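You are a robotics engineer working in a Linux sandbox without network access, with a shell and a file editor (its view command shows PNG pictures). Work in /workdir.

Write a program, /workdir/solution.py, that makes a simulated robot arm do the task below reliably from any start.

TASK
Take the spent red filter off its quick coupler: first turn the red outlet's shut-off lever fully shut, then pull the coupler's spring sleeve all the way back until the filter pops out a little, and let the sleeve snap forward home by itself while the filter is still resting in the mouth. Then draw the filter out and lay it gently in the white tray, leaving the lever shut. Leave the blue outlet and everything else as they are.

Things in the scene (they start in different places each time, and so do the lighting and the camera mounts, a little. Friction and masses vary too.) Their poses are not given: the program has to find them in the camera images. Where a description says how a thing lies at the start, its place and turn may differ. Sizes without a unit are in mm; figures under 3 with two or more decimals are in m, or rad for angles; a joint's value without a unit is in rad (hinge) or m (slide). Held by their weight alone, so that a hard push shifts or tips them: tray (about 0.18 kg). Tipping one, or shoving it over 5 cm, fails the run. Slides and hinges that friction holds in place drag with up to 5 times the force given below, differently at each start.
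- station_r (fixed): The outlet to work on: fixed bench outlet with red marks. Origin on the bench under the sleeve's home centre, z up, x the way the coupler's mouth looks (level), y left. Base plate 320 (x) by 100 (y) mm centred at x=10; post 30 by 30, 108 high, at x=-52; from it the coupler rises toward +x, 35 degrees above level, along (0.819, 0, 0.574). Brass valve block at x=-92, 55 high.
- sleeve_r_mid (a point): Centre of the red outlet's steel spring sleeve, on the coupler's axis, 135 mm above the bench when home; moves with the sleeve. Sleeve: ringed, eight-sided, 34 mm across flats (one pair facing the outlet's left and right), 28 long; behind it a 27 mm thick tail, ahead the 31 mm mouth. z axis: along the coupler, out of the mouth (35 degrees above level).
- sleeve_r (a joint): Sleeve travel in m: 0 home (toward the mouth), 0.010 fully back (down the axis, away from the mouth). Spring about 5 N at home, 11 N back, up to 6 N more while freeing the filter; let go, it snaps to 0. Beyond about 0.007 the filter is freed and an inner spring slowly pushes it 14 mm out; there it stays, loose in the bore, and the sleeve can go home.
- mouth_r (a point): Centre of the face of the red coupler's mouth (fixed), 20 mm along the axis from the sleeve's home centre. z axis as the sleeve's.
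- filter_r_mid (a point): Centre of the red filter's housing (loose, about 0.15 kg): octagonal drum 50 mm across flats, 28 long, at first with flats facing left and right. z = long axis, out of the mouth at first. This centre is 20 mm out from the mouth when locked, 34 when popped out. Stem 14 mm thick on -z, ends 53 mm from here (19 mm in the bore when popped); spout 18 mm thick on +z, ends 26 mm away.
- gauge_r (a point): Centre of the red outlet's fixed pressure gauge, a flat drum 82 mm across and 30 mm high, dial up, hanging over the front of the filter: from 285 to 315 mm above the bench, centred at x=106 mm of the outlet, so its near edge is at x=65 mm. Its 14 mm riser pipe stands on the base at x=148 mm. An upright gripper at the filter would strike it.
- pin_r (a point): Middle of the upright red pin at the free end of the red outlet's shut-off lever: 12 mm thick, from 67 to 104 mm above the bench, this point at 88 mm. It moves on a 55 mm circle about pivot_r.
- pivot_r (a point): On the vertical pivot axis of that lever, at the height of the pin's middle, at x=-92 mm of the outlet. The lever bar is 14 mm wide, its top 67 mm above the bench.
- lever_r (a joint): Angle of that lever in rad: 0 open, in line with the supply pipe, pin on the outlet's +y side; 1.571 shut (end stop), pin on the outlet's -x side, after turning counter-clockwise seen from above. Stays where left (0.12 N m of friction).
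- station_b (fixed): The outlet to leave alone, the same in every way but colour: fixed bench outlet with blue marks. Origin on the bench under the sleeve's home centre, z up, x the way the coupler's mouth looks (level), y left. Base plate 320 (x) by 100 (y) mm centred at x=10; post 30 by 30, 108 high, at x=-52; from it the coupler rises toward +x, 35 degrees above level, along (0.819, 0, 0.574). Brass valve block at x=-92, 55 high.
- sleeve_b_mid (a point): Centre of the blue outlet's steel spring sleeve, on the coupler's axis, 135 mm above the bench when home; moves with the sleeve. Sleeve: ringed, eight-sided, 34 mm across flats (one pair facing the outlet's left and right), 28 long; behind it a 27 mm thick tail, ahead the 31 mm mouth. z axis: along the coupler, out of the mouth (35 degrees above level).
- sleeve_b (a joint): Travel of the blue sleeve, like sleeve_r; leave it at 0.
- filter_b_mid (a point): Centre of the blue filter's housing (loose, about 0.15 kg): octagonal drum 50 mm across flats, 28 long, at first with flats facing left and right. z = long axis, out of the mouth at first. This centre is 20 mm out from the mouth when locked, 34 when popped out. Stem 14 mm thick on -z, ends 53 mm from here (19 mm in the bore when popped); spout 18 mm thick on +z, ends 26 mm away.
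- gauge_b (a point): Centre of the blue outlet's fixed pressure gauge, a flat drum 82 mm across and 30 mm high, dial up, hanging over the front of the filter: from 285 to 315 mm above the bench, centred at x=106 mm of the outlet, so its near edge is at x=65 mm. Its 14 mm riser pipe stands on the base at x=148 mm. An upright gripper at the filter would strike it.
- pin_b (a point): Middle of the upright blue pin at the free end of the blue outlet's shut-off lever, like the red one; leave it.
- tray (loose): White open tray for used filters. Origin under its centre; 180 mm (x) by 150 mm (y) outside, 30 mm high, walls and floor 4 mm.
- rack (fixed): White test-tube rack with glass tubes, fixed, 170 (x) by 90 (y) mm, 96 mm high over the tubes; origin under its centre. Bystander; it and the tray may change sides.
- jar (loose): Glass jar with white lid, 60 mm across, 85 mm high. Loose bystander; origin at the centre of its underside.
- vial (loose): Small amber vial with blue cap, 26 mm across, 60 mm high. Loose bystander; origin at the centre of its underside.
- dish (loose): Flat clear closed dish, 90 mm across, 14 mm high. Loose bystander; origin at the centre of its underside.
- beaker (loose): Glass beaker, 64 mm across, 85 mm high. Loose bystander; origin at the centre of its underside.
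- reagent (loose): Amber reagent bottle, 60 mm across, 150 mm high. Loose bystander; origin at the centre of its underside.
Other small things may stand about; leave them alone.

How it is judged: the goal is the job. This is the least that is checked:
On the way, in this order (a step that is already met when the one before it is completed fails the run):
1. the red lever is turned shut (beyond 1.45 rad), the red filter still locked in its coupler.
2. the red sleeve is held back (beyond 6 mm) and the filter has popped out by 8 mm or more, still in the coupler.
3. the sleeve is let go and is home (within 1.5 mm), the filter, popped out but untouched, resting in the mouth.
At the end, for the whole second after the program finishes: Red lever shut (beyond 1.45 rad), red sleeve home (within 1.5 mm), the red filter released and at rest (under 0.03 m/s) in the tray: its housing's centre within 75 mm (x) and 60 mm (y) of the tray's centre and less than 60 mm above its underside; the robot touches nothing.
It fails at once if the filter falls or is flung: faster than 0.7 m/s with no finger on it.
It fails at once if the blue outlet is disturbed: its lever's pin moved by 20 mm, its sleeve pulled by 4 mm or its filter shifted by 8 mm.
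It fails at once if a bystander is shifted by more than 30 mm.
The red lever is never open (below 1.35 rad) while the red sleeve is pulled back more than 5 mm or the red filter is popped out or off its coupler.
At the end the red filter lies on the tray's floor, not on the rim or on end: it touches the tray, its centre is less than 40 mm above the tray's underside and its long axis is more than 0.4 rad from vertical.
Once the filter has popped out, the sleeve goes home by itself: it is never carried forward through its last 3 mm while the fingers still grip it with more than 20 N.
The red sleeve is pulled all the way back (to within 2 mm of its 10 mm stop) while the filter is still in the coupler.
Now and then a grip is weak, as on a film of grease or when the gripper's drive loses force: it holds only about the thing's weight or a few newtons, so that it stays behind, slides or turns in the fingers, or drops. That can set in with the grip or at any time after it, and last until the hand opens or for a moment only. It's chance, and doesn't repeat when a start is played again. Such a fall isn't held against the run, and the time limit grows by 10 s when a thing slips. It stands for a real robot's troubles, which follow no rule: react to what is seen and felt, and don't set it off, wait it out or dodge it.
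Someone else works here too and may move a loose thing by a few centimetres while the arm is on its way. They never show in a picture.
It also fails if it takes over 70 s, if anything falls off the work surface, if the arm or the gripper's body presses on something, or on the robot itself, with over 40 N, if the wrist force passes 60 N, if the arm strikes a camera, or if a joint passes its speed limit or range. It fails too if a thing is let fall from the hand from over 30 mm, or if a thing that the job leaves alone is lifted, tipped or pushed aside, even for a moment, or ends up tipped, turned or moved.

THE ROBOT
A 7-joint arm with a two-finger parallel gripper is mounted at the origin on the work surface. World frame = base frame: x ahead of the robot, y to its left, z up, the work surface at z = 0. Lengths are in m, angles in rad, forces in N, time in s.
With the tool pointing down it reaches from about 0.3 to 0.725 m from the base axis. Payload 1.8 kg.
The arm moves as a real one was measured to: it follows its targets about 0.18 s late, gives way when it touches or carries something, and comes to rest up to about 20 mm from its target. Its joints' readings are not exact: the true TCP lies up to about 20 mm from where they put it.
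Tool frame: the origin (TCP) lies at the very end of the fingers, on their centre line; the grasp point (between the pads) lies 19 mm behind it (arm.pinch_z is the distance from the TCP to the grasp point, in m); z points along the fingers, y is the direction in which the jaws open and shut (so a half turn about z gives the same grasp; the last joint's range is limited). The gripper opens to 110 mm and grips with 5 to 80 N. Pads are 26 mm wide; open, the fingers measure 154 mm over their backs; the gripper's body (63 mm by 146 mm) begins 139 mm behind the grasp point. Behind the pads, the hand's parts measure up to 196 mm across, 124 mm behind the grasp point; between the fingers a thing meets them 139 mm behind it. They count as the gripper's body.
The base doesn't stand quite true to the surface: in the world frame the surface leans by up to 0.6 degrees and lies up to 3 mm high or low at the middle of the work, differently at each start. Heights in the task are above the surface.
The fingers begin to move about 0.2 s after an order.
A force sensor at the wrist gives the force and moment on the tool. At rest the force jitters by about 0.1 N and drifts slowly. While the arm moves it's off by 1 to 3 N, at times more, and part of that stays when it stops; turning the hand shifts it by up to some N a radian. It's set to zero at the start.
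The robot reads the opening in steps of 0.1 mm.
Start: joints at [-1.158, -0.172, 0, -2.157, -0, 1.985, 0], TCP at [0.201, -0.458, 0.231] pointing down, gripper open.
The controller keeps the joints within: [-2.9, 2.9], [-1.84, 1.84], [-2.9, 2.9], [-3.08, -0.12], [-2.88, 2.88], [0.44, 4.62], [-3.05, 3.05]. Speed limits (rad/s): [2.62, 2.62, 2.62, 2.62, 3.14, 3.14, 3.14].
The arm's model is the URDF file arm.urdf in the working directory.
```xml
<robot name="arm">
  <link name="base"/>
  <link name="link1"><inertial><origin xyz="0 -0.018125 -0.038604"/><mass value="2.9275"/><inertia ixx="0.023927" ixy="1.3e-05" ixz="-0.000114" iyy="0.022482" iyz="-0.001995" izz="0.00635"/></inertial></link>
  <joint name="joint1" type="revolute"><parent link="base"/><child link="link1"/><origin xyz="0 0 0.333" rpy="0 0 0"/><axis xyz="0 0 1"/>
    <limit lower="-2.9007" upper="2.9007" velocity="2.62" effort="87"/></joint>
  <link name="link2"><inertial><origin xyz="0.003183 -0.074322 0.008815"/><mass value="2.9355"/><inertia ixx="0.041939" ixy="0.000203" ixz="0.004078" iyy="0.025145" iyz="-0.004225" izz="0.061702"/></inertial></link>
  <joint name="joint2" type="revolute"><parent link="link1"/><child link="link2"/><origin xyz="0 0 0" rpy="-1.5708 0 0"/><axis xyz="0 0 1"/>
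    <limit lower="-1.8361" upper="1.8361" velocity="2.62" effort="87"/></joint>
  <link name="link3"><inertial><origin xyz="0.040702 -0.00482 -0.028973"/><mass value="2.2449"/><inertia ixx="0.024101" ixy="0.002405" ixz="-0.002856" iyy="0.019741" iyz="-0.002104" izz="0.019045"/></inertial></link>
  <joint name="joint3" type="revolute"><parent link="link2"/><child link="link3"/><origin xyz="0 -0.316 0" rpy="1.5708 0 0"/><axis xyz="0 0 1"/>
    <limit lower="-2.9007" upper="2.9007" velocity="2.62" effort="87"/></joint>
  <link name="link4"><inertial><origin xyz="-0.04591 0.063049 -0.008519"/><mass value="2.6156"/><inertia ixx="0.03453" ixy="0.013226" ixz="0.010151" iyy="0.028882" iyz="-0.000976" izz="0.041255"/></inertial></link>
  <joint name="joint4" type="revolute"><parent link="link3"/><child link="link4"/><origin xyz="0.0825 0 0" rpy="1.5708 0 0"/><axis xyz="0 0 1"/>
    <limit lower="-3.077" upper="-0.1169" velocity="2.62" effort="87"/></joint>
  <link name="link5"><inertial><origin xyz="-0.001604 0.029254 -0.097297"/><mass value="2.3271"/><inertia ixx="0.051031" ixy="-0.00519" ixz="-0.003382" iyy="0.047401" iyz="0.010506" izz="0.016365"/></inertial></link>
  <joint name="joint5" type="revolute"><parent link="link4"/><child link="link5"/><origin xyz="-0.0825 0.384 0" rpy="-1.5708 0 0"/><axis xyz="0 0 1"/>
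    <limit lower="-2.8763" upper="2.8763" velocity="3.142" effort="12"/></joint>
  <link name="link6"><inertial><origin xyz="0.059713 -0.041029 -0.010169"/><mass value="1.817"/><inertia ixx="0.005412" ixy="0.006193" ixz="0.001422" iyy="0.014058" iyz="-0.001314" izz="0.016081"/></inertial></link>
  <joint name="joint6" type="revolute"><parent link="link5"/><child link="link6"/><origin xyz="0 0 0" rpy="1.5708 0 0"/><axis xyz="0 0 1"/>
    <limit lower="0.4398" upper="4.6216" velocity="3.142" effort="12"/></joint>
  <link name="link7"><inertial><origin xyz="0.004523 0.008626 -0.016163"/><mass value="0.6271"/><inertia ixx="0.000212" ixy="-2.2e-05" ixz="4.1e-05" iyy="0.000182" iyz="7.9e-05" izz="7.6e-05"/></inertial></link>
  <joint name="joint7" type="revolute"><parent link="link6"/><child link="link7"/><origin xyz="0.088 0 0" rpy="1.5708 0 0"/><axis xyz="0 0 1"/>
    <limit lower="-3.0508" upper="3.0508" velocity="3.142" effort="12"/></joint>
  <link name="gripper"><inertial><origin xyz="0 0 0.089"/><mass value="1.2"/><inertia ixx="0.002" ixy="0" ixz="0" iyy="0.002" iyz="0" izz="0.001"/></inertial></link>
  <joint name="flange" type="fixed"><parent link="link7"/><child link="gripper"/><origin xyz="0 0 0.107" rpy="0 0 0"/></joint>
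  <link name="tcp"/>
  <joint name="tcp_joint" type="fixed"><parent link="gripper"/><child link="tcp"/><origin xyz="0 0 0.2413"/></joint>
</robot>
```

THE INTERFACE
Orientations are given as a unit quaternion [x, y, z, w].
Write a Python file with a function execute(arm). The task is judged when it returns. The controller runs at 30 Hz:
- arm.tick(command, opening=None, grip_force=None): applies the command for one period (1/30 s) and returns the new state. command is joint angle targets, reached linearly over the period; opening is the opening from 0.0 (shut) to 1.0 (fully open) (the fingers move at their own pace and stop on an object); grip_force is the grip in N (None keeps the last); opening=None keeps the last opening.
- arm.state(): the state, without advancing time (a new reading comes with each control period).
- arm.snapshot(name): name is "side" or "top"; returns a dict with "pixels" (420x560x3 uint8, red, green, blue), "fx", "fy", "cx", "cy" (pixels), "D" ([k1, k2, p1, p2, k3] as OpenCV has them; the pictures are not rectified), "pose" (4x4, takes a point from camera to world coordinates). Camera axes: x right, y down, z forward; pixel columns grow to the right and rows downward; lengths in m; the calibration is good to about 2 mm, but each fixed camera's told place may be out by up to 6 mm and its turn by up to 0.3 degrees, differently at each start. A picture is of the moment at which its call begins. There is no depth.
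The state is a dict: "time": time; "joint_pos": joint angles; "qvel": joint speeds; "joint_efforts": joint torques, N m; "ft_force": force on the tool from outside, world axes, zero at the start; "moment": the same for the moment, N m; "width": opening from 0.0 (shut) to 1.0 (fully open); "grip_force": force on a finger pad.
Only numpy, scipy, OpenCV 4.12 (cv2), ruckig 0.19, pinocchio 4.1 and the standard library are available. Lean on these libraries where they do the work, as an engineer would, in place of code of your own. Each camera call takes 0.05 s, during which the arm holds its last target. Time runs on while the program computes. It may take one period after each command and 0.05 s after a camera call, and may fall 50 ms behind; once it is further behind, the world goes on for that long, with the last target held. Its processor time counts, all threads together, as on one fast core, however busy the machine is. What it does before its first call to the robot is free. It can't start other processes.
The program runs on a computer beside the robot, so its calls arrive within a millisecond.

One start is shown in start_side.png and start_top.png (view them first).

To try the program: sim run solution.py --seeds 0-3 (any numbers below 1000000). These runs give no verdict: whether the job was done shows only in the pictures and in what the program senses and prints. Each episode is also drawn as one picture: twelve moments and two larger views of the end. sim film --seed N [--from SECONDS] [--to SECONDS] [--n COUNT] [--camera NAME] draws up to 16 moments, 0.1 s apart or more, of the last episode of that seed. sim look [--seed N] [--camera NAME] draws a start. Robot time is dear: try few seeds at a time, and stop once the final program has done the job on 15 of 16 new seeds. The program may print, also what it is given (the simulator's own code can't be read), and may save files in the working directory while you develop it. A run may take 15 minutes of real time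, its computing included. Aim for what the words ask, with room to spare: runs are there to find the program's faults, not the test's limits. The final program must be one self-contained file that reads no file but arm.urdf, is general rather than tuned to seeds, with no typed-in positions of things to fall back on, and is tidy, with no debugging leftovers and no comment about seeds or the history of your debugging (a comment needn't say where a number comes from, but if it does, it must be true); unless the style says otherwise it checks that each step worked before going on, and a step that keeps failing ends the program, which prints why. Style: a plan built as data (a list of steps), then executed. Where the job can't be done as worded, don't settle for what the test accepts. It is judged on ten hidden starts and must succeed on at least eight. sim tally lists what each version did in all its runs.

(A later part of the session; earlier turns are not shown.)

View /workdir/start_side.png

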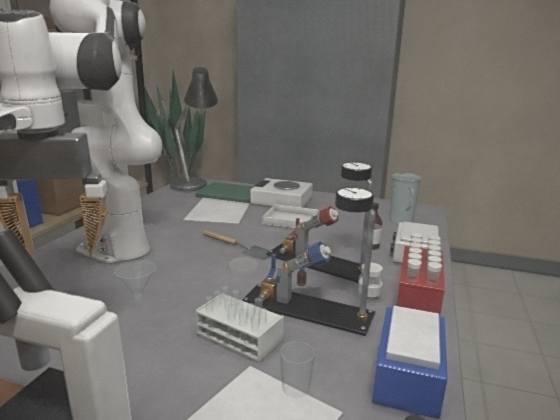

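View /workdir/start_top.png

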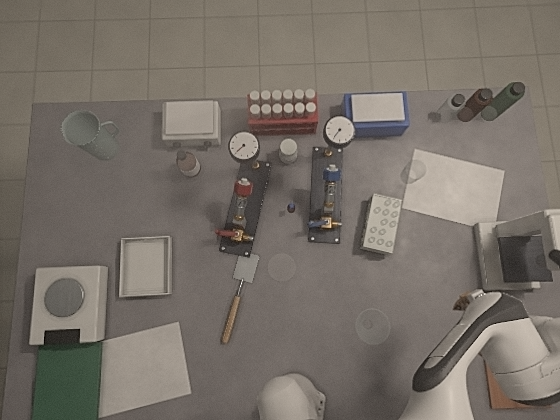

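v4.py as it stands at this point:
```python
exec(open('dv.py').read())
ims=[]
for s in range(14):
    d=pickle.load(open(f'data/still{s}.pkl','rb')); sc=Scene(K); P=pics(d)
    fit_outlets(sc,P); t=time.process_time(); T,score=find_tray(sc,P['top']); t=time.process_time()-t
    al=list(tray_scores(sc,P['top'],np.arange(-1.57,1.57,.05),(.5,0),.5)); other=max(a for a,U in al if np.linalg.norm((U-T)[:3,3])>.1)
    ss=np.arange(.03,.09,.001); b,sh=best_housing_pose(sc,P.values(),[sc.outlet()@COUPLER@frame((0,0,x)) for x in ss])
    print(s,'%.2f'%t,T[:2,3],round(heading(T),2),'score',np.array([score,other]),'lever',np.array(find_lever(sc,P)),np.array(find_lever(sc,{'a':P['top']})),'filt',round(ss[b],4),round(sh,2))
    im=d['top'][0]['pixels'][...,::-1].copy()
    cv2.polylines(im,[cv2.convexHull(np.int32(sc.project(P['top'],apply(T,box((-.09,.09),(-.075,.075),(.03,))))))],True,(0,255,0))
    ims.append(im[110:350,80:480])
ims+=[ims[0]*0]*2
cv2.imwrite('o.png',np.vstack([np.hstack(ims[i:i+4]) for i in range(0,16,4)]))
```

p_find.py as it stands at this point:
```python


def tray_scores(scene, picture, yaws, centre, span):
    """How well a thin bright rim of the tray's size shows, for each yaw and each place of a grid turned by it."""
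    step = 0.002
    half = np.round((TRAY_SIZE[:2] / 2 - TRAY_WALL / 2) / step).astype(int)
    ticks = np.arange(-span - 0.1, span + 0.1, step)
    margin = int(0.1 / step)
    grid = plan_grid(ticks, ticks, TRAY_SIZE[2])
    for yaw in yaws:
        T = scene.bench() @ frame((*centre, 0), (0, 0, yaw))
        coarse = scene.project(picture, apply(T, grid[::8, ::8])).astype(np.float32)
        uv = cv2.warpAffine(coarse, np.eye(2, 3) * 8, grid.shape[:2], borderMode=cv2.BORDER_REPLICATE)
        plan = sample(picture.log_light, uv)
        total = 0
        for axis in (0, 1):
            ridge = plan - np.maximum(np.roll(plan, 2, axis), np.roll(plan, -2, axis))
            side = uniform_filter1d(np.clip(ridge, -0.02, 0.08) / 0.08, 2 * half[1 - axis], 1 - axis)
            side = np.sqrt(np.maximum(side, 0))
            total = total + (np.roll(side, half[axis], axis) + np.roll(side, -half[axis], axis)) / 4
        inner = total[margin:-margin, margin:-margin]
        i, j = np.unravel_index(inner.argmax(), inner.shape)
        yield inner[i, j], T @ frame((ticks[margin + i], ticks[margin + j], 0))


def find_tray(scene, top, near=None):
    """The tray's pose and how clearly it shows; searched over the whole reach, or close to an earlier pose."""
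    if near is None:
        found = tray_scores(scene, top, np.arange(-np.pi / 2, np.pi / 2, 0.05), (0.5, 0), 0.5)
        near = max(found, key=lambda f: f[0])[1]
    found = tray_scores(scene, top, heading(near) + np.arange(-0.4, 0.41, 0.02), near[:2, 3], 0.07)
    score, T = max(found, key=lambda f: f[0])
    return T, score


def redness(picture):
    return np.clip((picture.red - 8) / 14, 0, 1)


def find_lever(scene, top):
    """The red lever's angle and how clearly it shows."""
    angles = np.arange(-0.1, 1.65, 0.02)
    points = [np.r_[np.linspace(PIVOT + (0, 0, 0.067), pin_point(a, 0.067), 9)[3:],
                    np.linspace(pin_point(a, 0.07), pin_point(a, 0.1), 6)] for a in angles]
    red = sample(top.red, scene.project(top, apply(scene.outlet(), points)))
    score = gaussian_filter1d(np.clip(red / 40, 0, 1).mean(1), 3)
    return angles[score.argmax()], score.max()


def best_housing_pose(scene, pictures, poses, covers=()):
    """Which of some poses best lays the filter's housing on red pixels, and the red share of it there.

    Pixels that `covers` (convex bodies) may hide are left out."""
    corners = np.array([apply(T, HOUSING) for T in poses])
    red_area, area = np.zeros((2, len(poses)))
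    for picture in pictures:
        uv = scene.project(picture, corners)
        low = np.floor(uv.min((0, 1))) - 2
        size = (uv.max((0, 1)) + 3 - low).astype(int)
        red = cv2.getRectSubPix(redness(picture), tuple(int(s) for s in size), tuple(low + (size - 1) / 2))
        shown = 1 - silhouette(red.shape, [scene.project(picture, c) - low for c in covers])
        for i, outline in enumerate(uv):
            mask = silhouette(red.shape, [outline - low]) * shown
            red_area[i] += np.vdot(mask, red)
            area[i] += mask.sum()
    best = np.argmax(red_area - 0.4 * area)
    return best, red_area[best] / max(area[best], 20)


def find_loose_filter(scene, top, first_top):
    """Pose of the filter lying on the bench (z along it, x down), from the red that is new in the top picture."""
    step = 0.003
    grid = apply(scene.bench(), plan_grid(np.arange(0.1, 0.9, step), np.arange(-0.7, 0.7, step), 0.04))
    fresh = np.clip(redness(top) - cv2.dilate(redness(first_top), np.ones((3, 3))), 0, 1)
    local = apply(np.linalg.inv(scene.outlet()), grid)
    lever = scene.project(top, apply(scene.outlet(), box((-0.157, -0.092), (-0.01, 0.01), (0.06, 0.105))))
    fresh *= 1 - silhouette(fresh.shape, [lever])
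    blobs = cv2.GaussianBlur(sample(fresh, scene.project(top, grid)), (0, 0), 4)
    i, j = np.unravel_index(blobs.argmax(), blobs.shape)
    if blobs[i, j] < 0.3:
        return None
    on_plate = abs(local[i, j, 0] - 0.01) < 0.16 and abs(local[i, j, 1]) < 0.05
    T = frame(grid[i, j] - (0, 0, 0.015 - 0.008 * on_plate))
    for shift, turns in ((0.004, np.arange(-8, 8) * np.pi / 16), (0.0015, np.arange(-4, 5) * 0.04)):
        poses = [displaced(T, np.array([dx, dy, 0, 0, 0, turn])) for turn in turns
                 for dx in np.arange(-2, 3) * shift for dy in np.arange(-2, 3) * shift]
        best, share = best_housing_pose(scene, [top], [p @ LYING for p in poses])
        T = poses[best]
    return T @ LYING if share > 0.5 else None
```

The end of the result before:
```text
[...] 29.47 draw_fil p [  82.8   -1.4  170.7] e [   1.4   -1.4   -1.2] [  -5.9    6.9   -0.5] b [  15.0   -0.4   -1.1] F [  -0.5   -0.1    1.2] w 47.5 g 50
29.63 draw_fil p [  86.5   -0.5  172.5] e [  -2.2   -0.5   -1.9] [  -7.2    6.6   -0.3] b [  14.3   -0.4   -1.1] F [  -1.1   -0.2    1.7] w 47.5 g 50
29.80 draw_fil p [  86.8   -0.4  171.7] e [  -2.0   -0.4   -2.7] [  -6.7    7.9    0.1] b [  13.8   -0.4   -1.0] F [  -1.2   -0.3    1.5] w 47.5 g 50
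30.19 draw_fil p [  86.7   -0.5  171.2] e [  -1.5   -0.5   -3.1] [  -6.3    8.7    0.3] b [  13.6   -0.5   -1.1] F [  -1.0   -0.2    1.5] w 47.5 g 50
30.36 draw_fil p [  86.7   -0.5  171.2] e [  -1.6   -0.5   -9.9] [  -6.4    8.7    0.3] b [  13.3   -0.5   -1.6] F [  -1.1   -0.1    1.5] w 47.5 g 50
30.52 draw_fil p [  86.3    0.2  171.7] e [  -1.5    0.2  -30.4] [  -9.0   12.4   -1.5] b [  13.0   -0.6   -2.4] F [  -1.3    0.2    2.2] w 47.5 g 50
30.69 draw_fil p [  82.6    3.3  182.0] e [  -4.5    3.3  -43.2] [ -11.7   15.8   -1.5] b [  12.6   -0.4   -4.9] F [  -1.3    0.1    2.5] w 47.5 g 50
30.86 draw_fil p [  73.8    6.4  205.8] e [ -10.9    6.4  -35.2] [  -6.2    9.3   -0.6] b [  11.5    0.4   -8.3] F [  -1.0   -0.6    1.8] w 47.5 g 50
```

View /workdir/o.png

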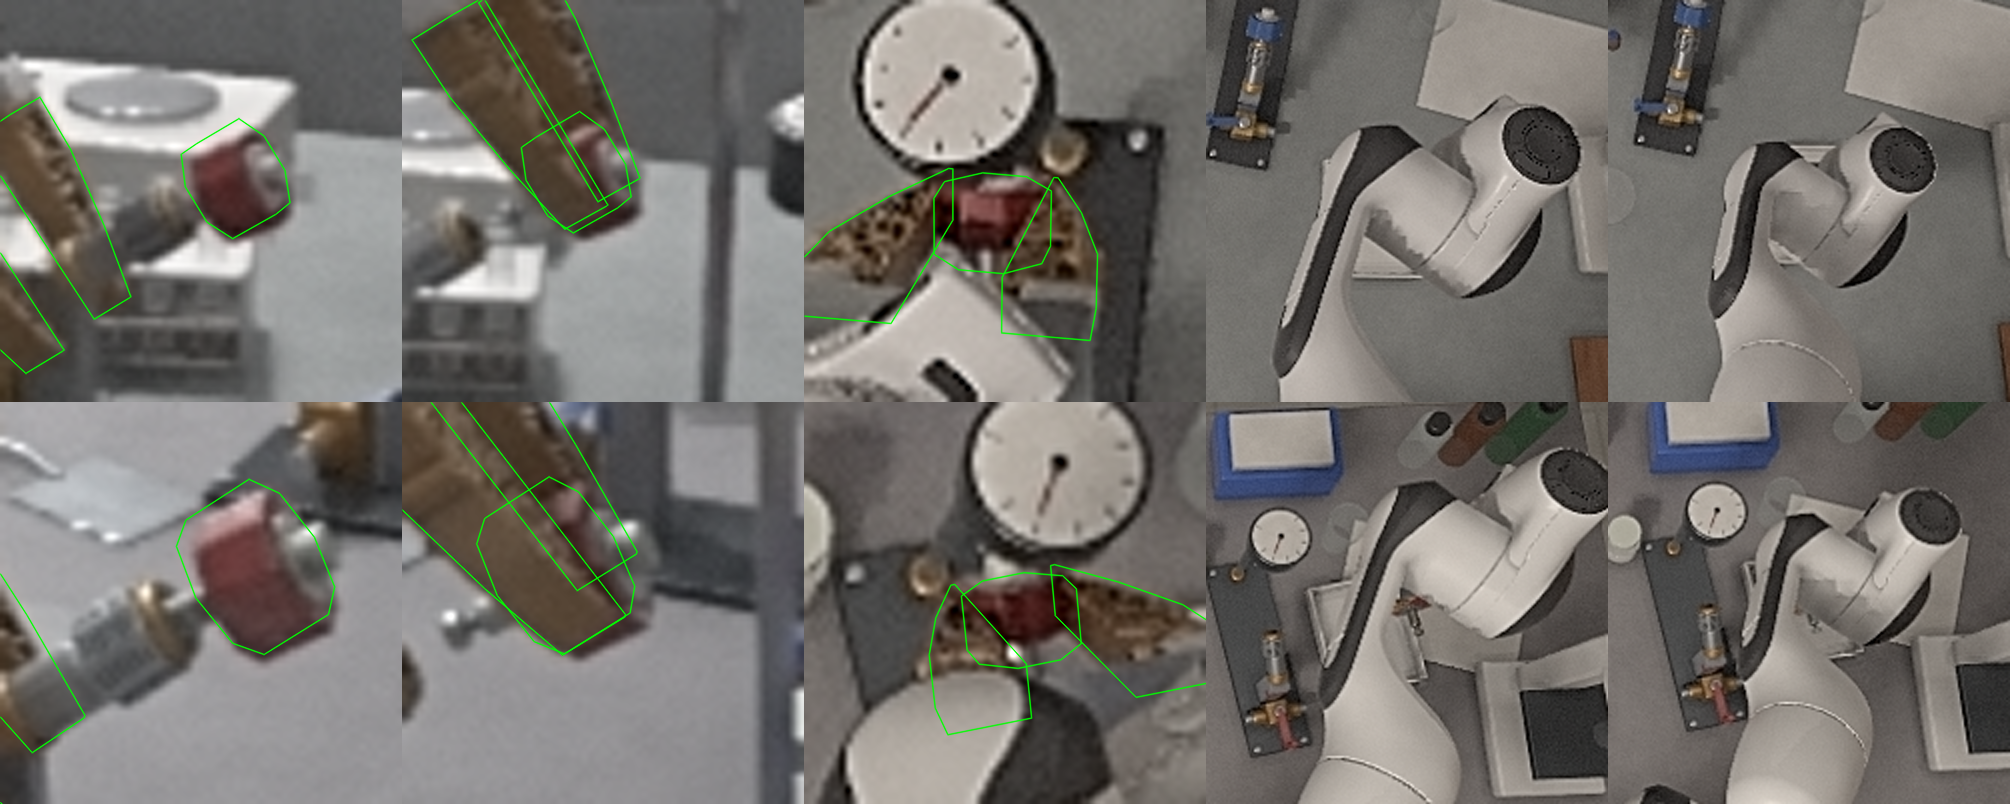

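```bash
cd /workdir; cat > v6.py <<'E'
exec(open('dv.py').read())
def side_track(sc,pic,T,span=.06):
    g=cv2.GaussianBlur(pic.log_light,(0,0),.6)
    a,b=.088,.073; t=np.linspace(-.9,.9,14); out=[]
    d=np.arange(-span,span+1e-6,.003); off=plan_grid(d,d,0.).reshape(-1,1,3)
    for yaw in np.arange(-.3,.31,.05):
        U=T@frame(rotvec=(0,0,yaw)); tot=0
        for p0,dr in(((a,0,.03),(0,b,0)),((-a,0,.03),(0,b,0)),((0,b,.03),(a,0,0)),((0,-b,.03),(a,0,0))):
            P=apply(U,np.array(p0)+t[:,None]*dr); uv=sc.project(pic,P+off); e=uv[len(uv)//2,-1]-uv[len(uv)//2,0]; n=np.array([-e[1],e[0]])/np.hypot(*e)*1.5
            r=sample(g,uv)-np.maximum(sample(g,uv+n),sample(g,uv-n))
            tot=tot+np.sqrt(np.maximum(np.clip(r/.05,-.25,1).mean(1),0))/4
        i=tot.argmax(); out.append((tot[i],*(off[i,0,:2]*1e3),yaw))
    return np.array(max(out))
ims=[]
for s in range(14):
    d=pickle.load(open(f'data/still{s}.pkl','rb')); sc=Scene(K); P=pics(d)
    fit_outlets(sc,P); T,score=find_tray(sc,P['top']); t=time.process_time()
    print(s,T[:2,3],side_track(sc,P['side'],T),side_track(sc,P['top'],T),'null',side_track(sc,P['side'],shifted(T,-.16,0,0))[:1],time.process_time()-t)
    c=np.round(sc.project(P['side'],T[:3,3])); ims.append(cv2.resize(cv2.getRectSubPix(d['side'][0]['pixels'],(131,91),tuple(c))[...,::-1],None,fx=3,fy=3,interpolation=cv2.INTER_CUBIC))
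ims+=[ims[0]*0]*2
cv2.imwrite('o.png',np.vstack([np.hstack(ims[i:i+4]) for i in range(0,16,4)]))
E
python3 v6.py
```

View /workdir/o.png

```text
Traceback (most recent call last):
  File "/workdir/v6.py", line 18, in <module>
    print(s,T[:2,3],side_track(sc,P['side'],T),side_track(sc,P['top'],T),'null',side_track(sc,P['side'],shifted(T,-.16,0,0))[:1],time.process_time()-t)
                                                                                                        ^^^^^^^
NameError: name 'shifted' is not defined
```

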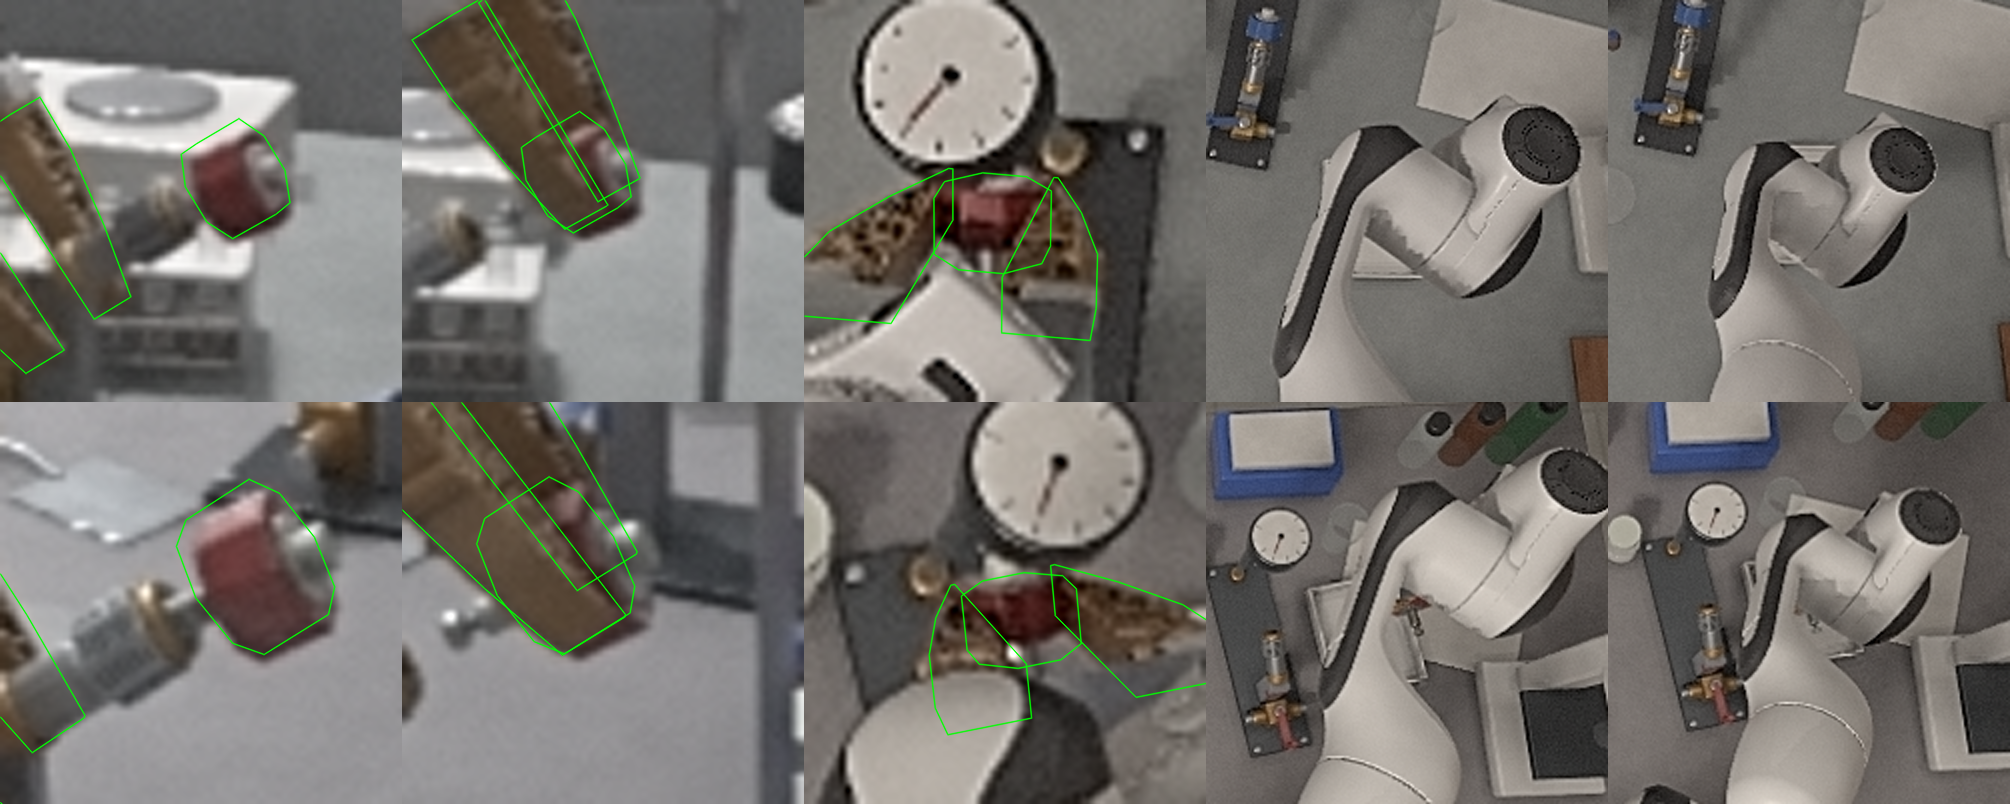

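```bash
cd /workdir; sed -i 's/shifted(T,-.16,0,0)/T@frame((-.16,0,0))/' v6.py; python3 v6.py
```

View /workdir/o.png

```text
0 [ 0.38 -0.29] [ 0.69  0.   -3.   -0.  ] [ 0.93  0.    0.   -0.  ] null [0.31] 0.3638451410000001
1 [ 0.56 -0.42] [ 0.7  0.  -6.  -0. ] [ 0.78  0.    0.   -0.  ] null [0.25] 0.45594212100000053
2 [ 0.45 -0.4 ] [ 0.5  0.  -6.  -0. ] [ 0.8  0.   0.  -0. ] null [0.32] 0.38801934999999954
3 [0.59 0.38] [  0.29  42.   -12.    -0.  ] [ 0.56  3.    0.   -0.  ] null [0.19] 0.40506050000000027
4 [ 0.52 -0.4 ] [ 0.59  3.   -3.   -0.  ] [ 0.71  0.    0.   -0.  ] null [0.24] 0.36712782699999913
5 [0.54 0.33] [ 0.46  0.    0.   -0.  ] [ 0.63  0.    0.   -0.  ] null [0.21] 0.45458916800000004
6 [ 0.54 -0.33] [ 0.64  0.   -6.   -0.  ] [ 0.73  0.    0.   -0.  ] null [0.25] 0.438278308000001
7 [0.52 0.26] [ 0.42  6.   12.   -0.  ] [ 0.65  0.    0.   -0.  ] null [0.23] 0.3574930569999992
8 [0.38 0.28] [ 0.5   3.   -9.    0.05] [ 0.91  0.    0.   -0.  ] null [0.24] 0.3518329910000002
9 [ 0.48 -0.42] [ 0.63  0.   -3.   -0.  ] [ 0.85  0.    3.   -0.  ] null [0.26] 0.35735605900000067
10 [ 0.42 -0.38] [ 0.56  0.   -3.   -0.  ] [ 0.86  0.    0.   -0.  ] null [0.27] 0.4111264700000028
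11 [0.43 0.39] [  0.42  -6.   -12.    -0.05] [ 0.75  0.    0.   -0.  ] null [0.17] 0.39956582399999974
12 [0.48 0.42] [  0.35 -30.     0.     0.1 ] [ 0.85  0.    0.   -0.  ] null [0.31] 0.48086572800000127
13 [0.53 0.35] [ 0.36  0.    9.   -0.05] [ 0.53  0.    0.   -0.  ] null [0.24] 0.4409267739999976
```

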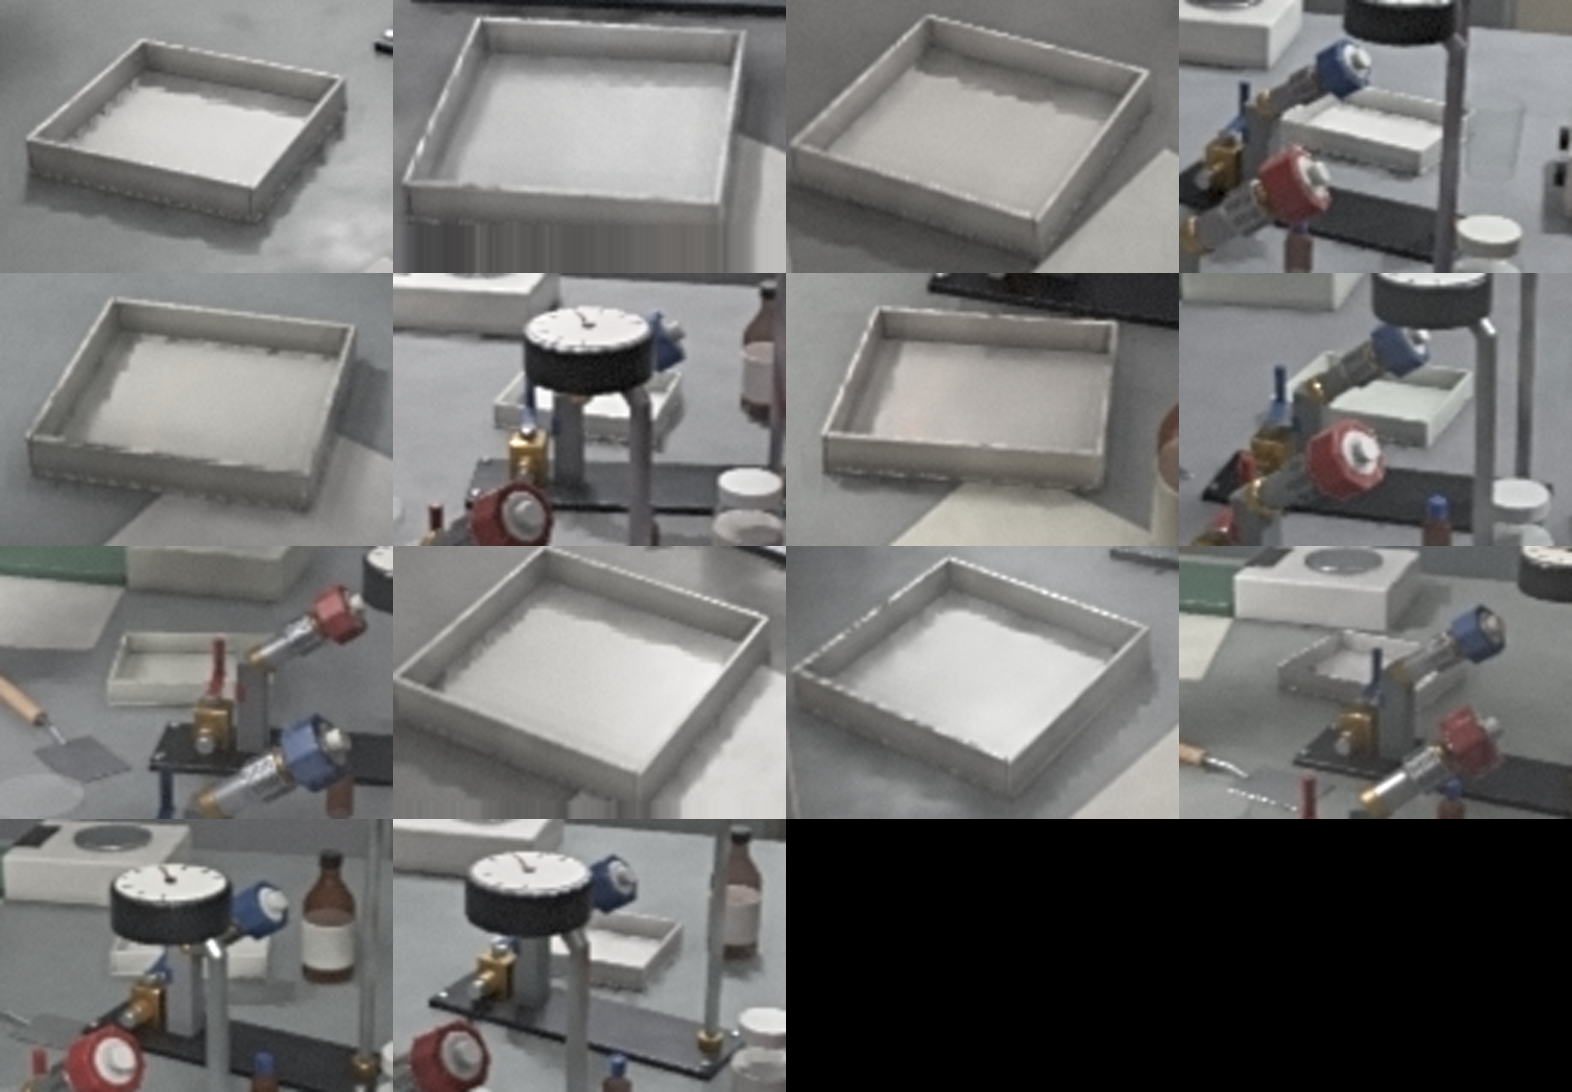

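```bash
cd /workdir; cat > ed.py <<'E'
class F:
    def __init__(s,n): s.n=n; s.s=open(n).read()
    def rep(s,a,b):
        assert s.s.count(a)==1,(s.s.count(a),a)
        s.s=s.s.replace(a,b); open(s.n,'w').write(s.s)
    def cut(s,a,b,new):
        i=s.s.index(a); j=s.s.index(b,i+1); s.s=s.s[:i]+new+s.s[j:]; open(s.n,'w').write(s.s)
E
python3 - <<'E'
from ed import F
f=F('p_find.py')
f.cut('def tray_scores','def redness','''def match_tray(scene, picture, yaws, centre, span):
    """The pose, within `span` of `centre`, at which a thin bright rim of the tray's size shows best, and its score."""
    step, margin = 0.002, 50
    half = np.round((TRAY_SIZE[:2] - TRAY_WALL) / 2 / step).astype(int)
    count = round(span / step) + margin
    ticks = np.arange(-count, count + 1) * step
    sparse = plan_grid(ticks[::8], ticks[::8], TRAY_SIZE[2])
    best = None, -1.0
    for yaw in yaws:
        T = scene.bench() @ frame((*centre, 0), (0, 0, yaw))
        uv = scene.project(picture, apply(T, sparse)).astype(np.float32)
        uv = cv2.warpAffine(uv, np.eye(2, 3) * 8, (len(ticks),) * 2, borderMode=cv2.BORDER_REPLICATE)
        plan = sample(picture.log_light, uv)
        cell = np.array([uv[count + 1, count], uv[count, count + 1]]) - uv[count, count]
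        total = 0
        for axis in (0, 1):
            flank = max(2, round(1.4 * float(np.linalg.norm(cell[1 - axis]) / abs(np.linalg.det(cell)))))
            ridge = plan - np.maximum(np.roll(plan, flank, axis), np.roll(plan, -flank, axis))
            side = uniform_filter1d(np.clip(ridge, -0.02, 0.08) / 0.08, 2 * half[1 - axis], 1 - axis)
            side = np.sqrt(np.maximum(side, 0))
            total = total + (np.roll(side, half[axis], axis) + np.roll(side, -half[axis], axis)) / 4
        inner = total[margin:-margin, margin:-margin]
        i, j = np.unravel_index(inner.argmax(), inner.shape)
        if inner[i, j] > best[1]:
            best = T @ frame((ticks[margin + i], ticks[margin + j], 0)), inner[i, j]
    return best


def find_tray(scene, picture, near=None):
    """The tray's pose and how clearly it shows; searched over the arm's reach, or close to an earlier pose."""
    if near is None:
        near, _ = match_tray(scene, picture, np.arange(-np.pi / 2, np.pi / 2, 0.05), (0.5, 0), 0.5)
    return match_tray(scene, picture, heading(near) + np.arange(-0.4, 0.41, 0.025), near[:2, 3], 0.07)


''')
E
cat > v7.py <<'E'
exec(open('dv.py').read())
for s in range(14):
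    d=pickle.load(open(f'data/still{s}.pkl','rb')); sc=Scene(K); P=pics(d)
    fit_outlets(sc,P); T,score=find_tray(sc,P['top']); t=time.process_time()
    U,s2=find_tray(sc,P['side'],T); t=time.process_time()-t
    # runner-up: paint the tray out
    P['top'].log_light*=1-silhouette((420,560),[sc.project(P['top'],apply(T,box((-.11,.11),(-.095,.095),(.03,))))]); V,s3=find_tray(sc,P['top'])
    print(s,T[:2,3],'%.2f side %.2f'%(score,s2),(U-T)[:2,3]*1e3,'null %.2f'%find_tray(sc,P['side'],T@frame((-.17,0,0)))[1],'runner-up %.2f'%s3,V[:2,3],'%.2f'%t)
E
python3 v7.py
```

```text
0 [ 0.38 -0.29] 0.98 side 0.70 [ 1.96 -2.04] null 0.32 runner-up 0.55 [0.89 0.31] 0.04
1 [ 0.56 -0.42] 0.85 side 0.84 [ 0.3  -1.97] null 0.27 runner-up 0.62 [0.89 0.31] 0.03
2 [ 0.45 -0.4 ] 0.90 side 0.81 [ 1.42 -6.16] null 0.29 runner-up 0.65 [0.9  0.31] 0.04
3 [0.59 0.38] 0.95 side 0.31 [-31.95   2.67] null 0.21 runner-up 0.42 [0.91 0.03] 0.03
4 [ 0.52 -0.4 ] 0.71 side 0.65 [ 4.22 -1.47] null 0.25 runner-up 0.62 [0.89 0.31] 0.04
5 [0.54 0.33] 0.89 side 0.47 [0.14 1.98] null 0.21 runner-up 0.56 [0.89 0.31] 0.03
6 [ 0.54 -0.33] 0.78 side 0.75 [-1.49 -2.4 ] null 0.25 runner-up 0.41 [0.93 0.04] 0.03
7 [0.52 0.26] 0.98 side 0.42 [4.53 3.37] null 0.21 runner-up 0.43 [0.89 0.31] 0.04
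8 [0.38 0.28] 0.91 side 0.48 [ 1.51 -5.81] null 0.25 runner-up 0.51 [0.89 0.3 ] 0.03
9 [ 0.48 -0.42] 0.86 side 0.70 [-0.24 -1.99] null 0.25 runner-up 0.57 [0.89 0.31] 0.04
10 [ 0.42 -0.38] 0.90 side 0.65 [-0.3  -1.97] null 0.25 runner-up 0.45 [0.89 0.31] 0.03
11 [0.43 0.39] 0.88 side 0.42 [-5.34 -4.85] null 0.23 runner-up 0.78 [0.89 0.31] 0.03
12 [0.48 0.42] 0.92 side 0.30 [ 4.29 18.37] null 0.29 runner-up 0.67 [0.89 0.31] 0.04
13 [0.53 0.35] 0.85 side 0.33 [-0.79  6.27] null 0.22 runner-up 0.68 [0.89 0.31] 0.04
```

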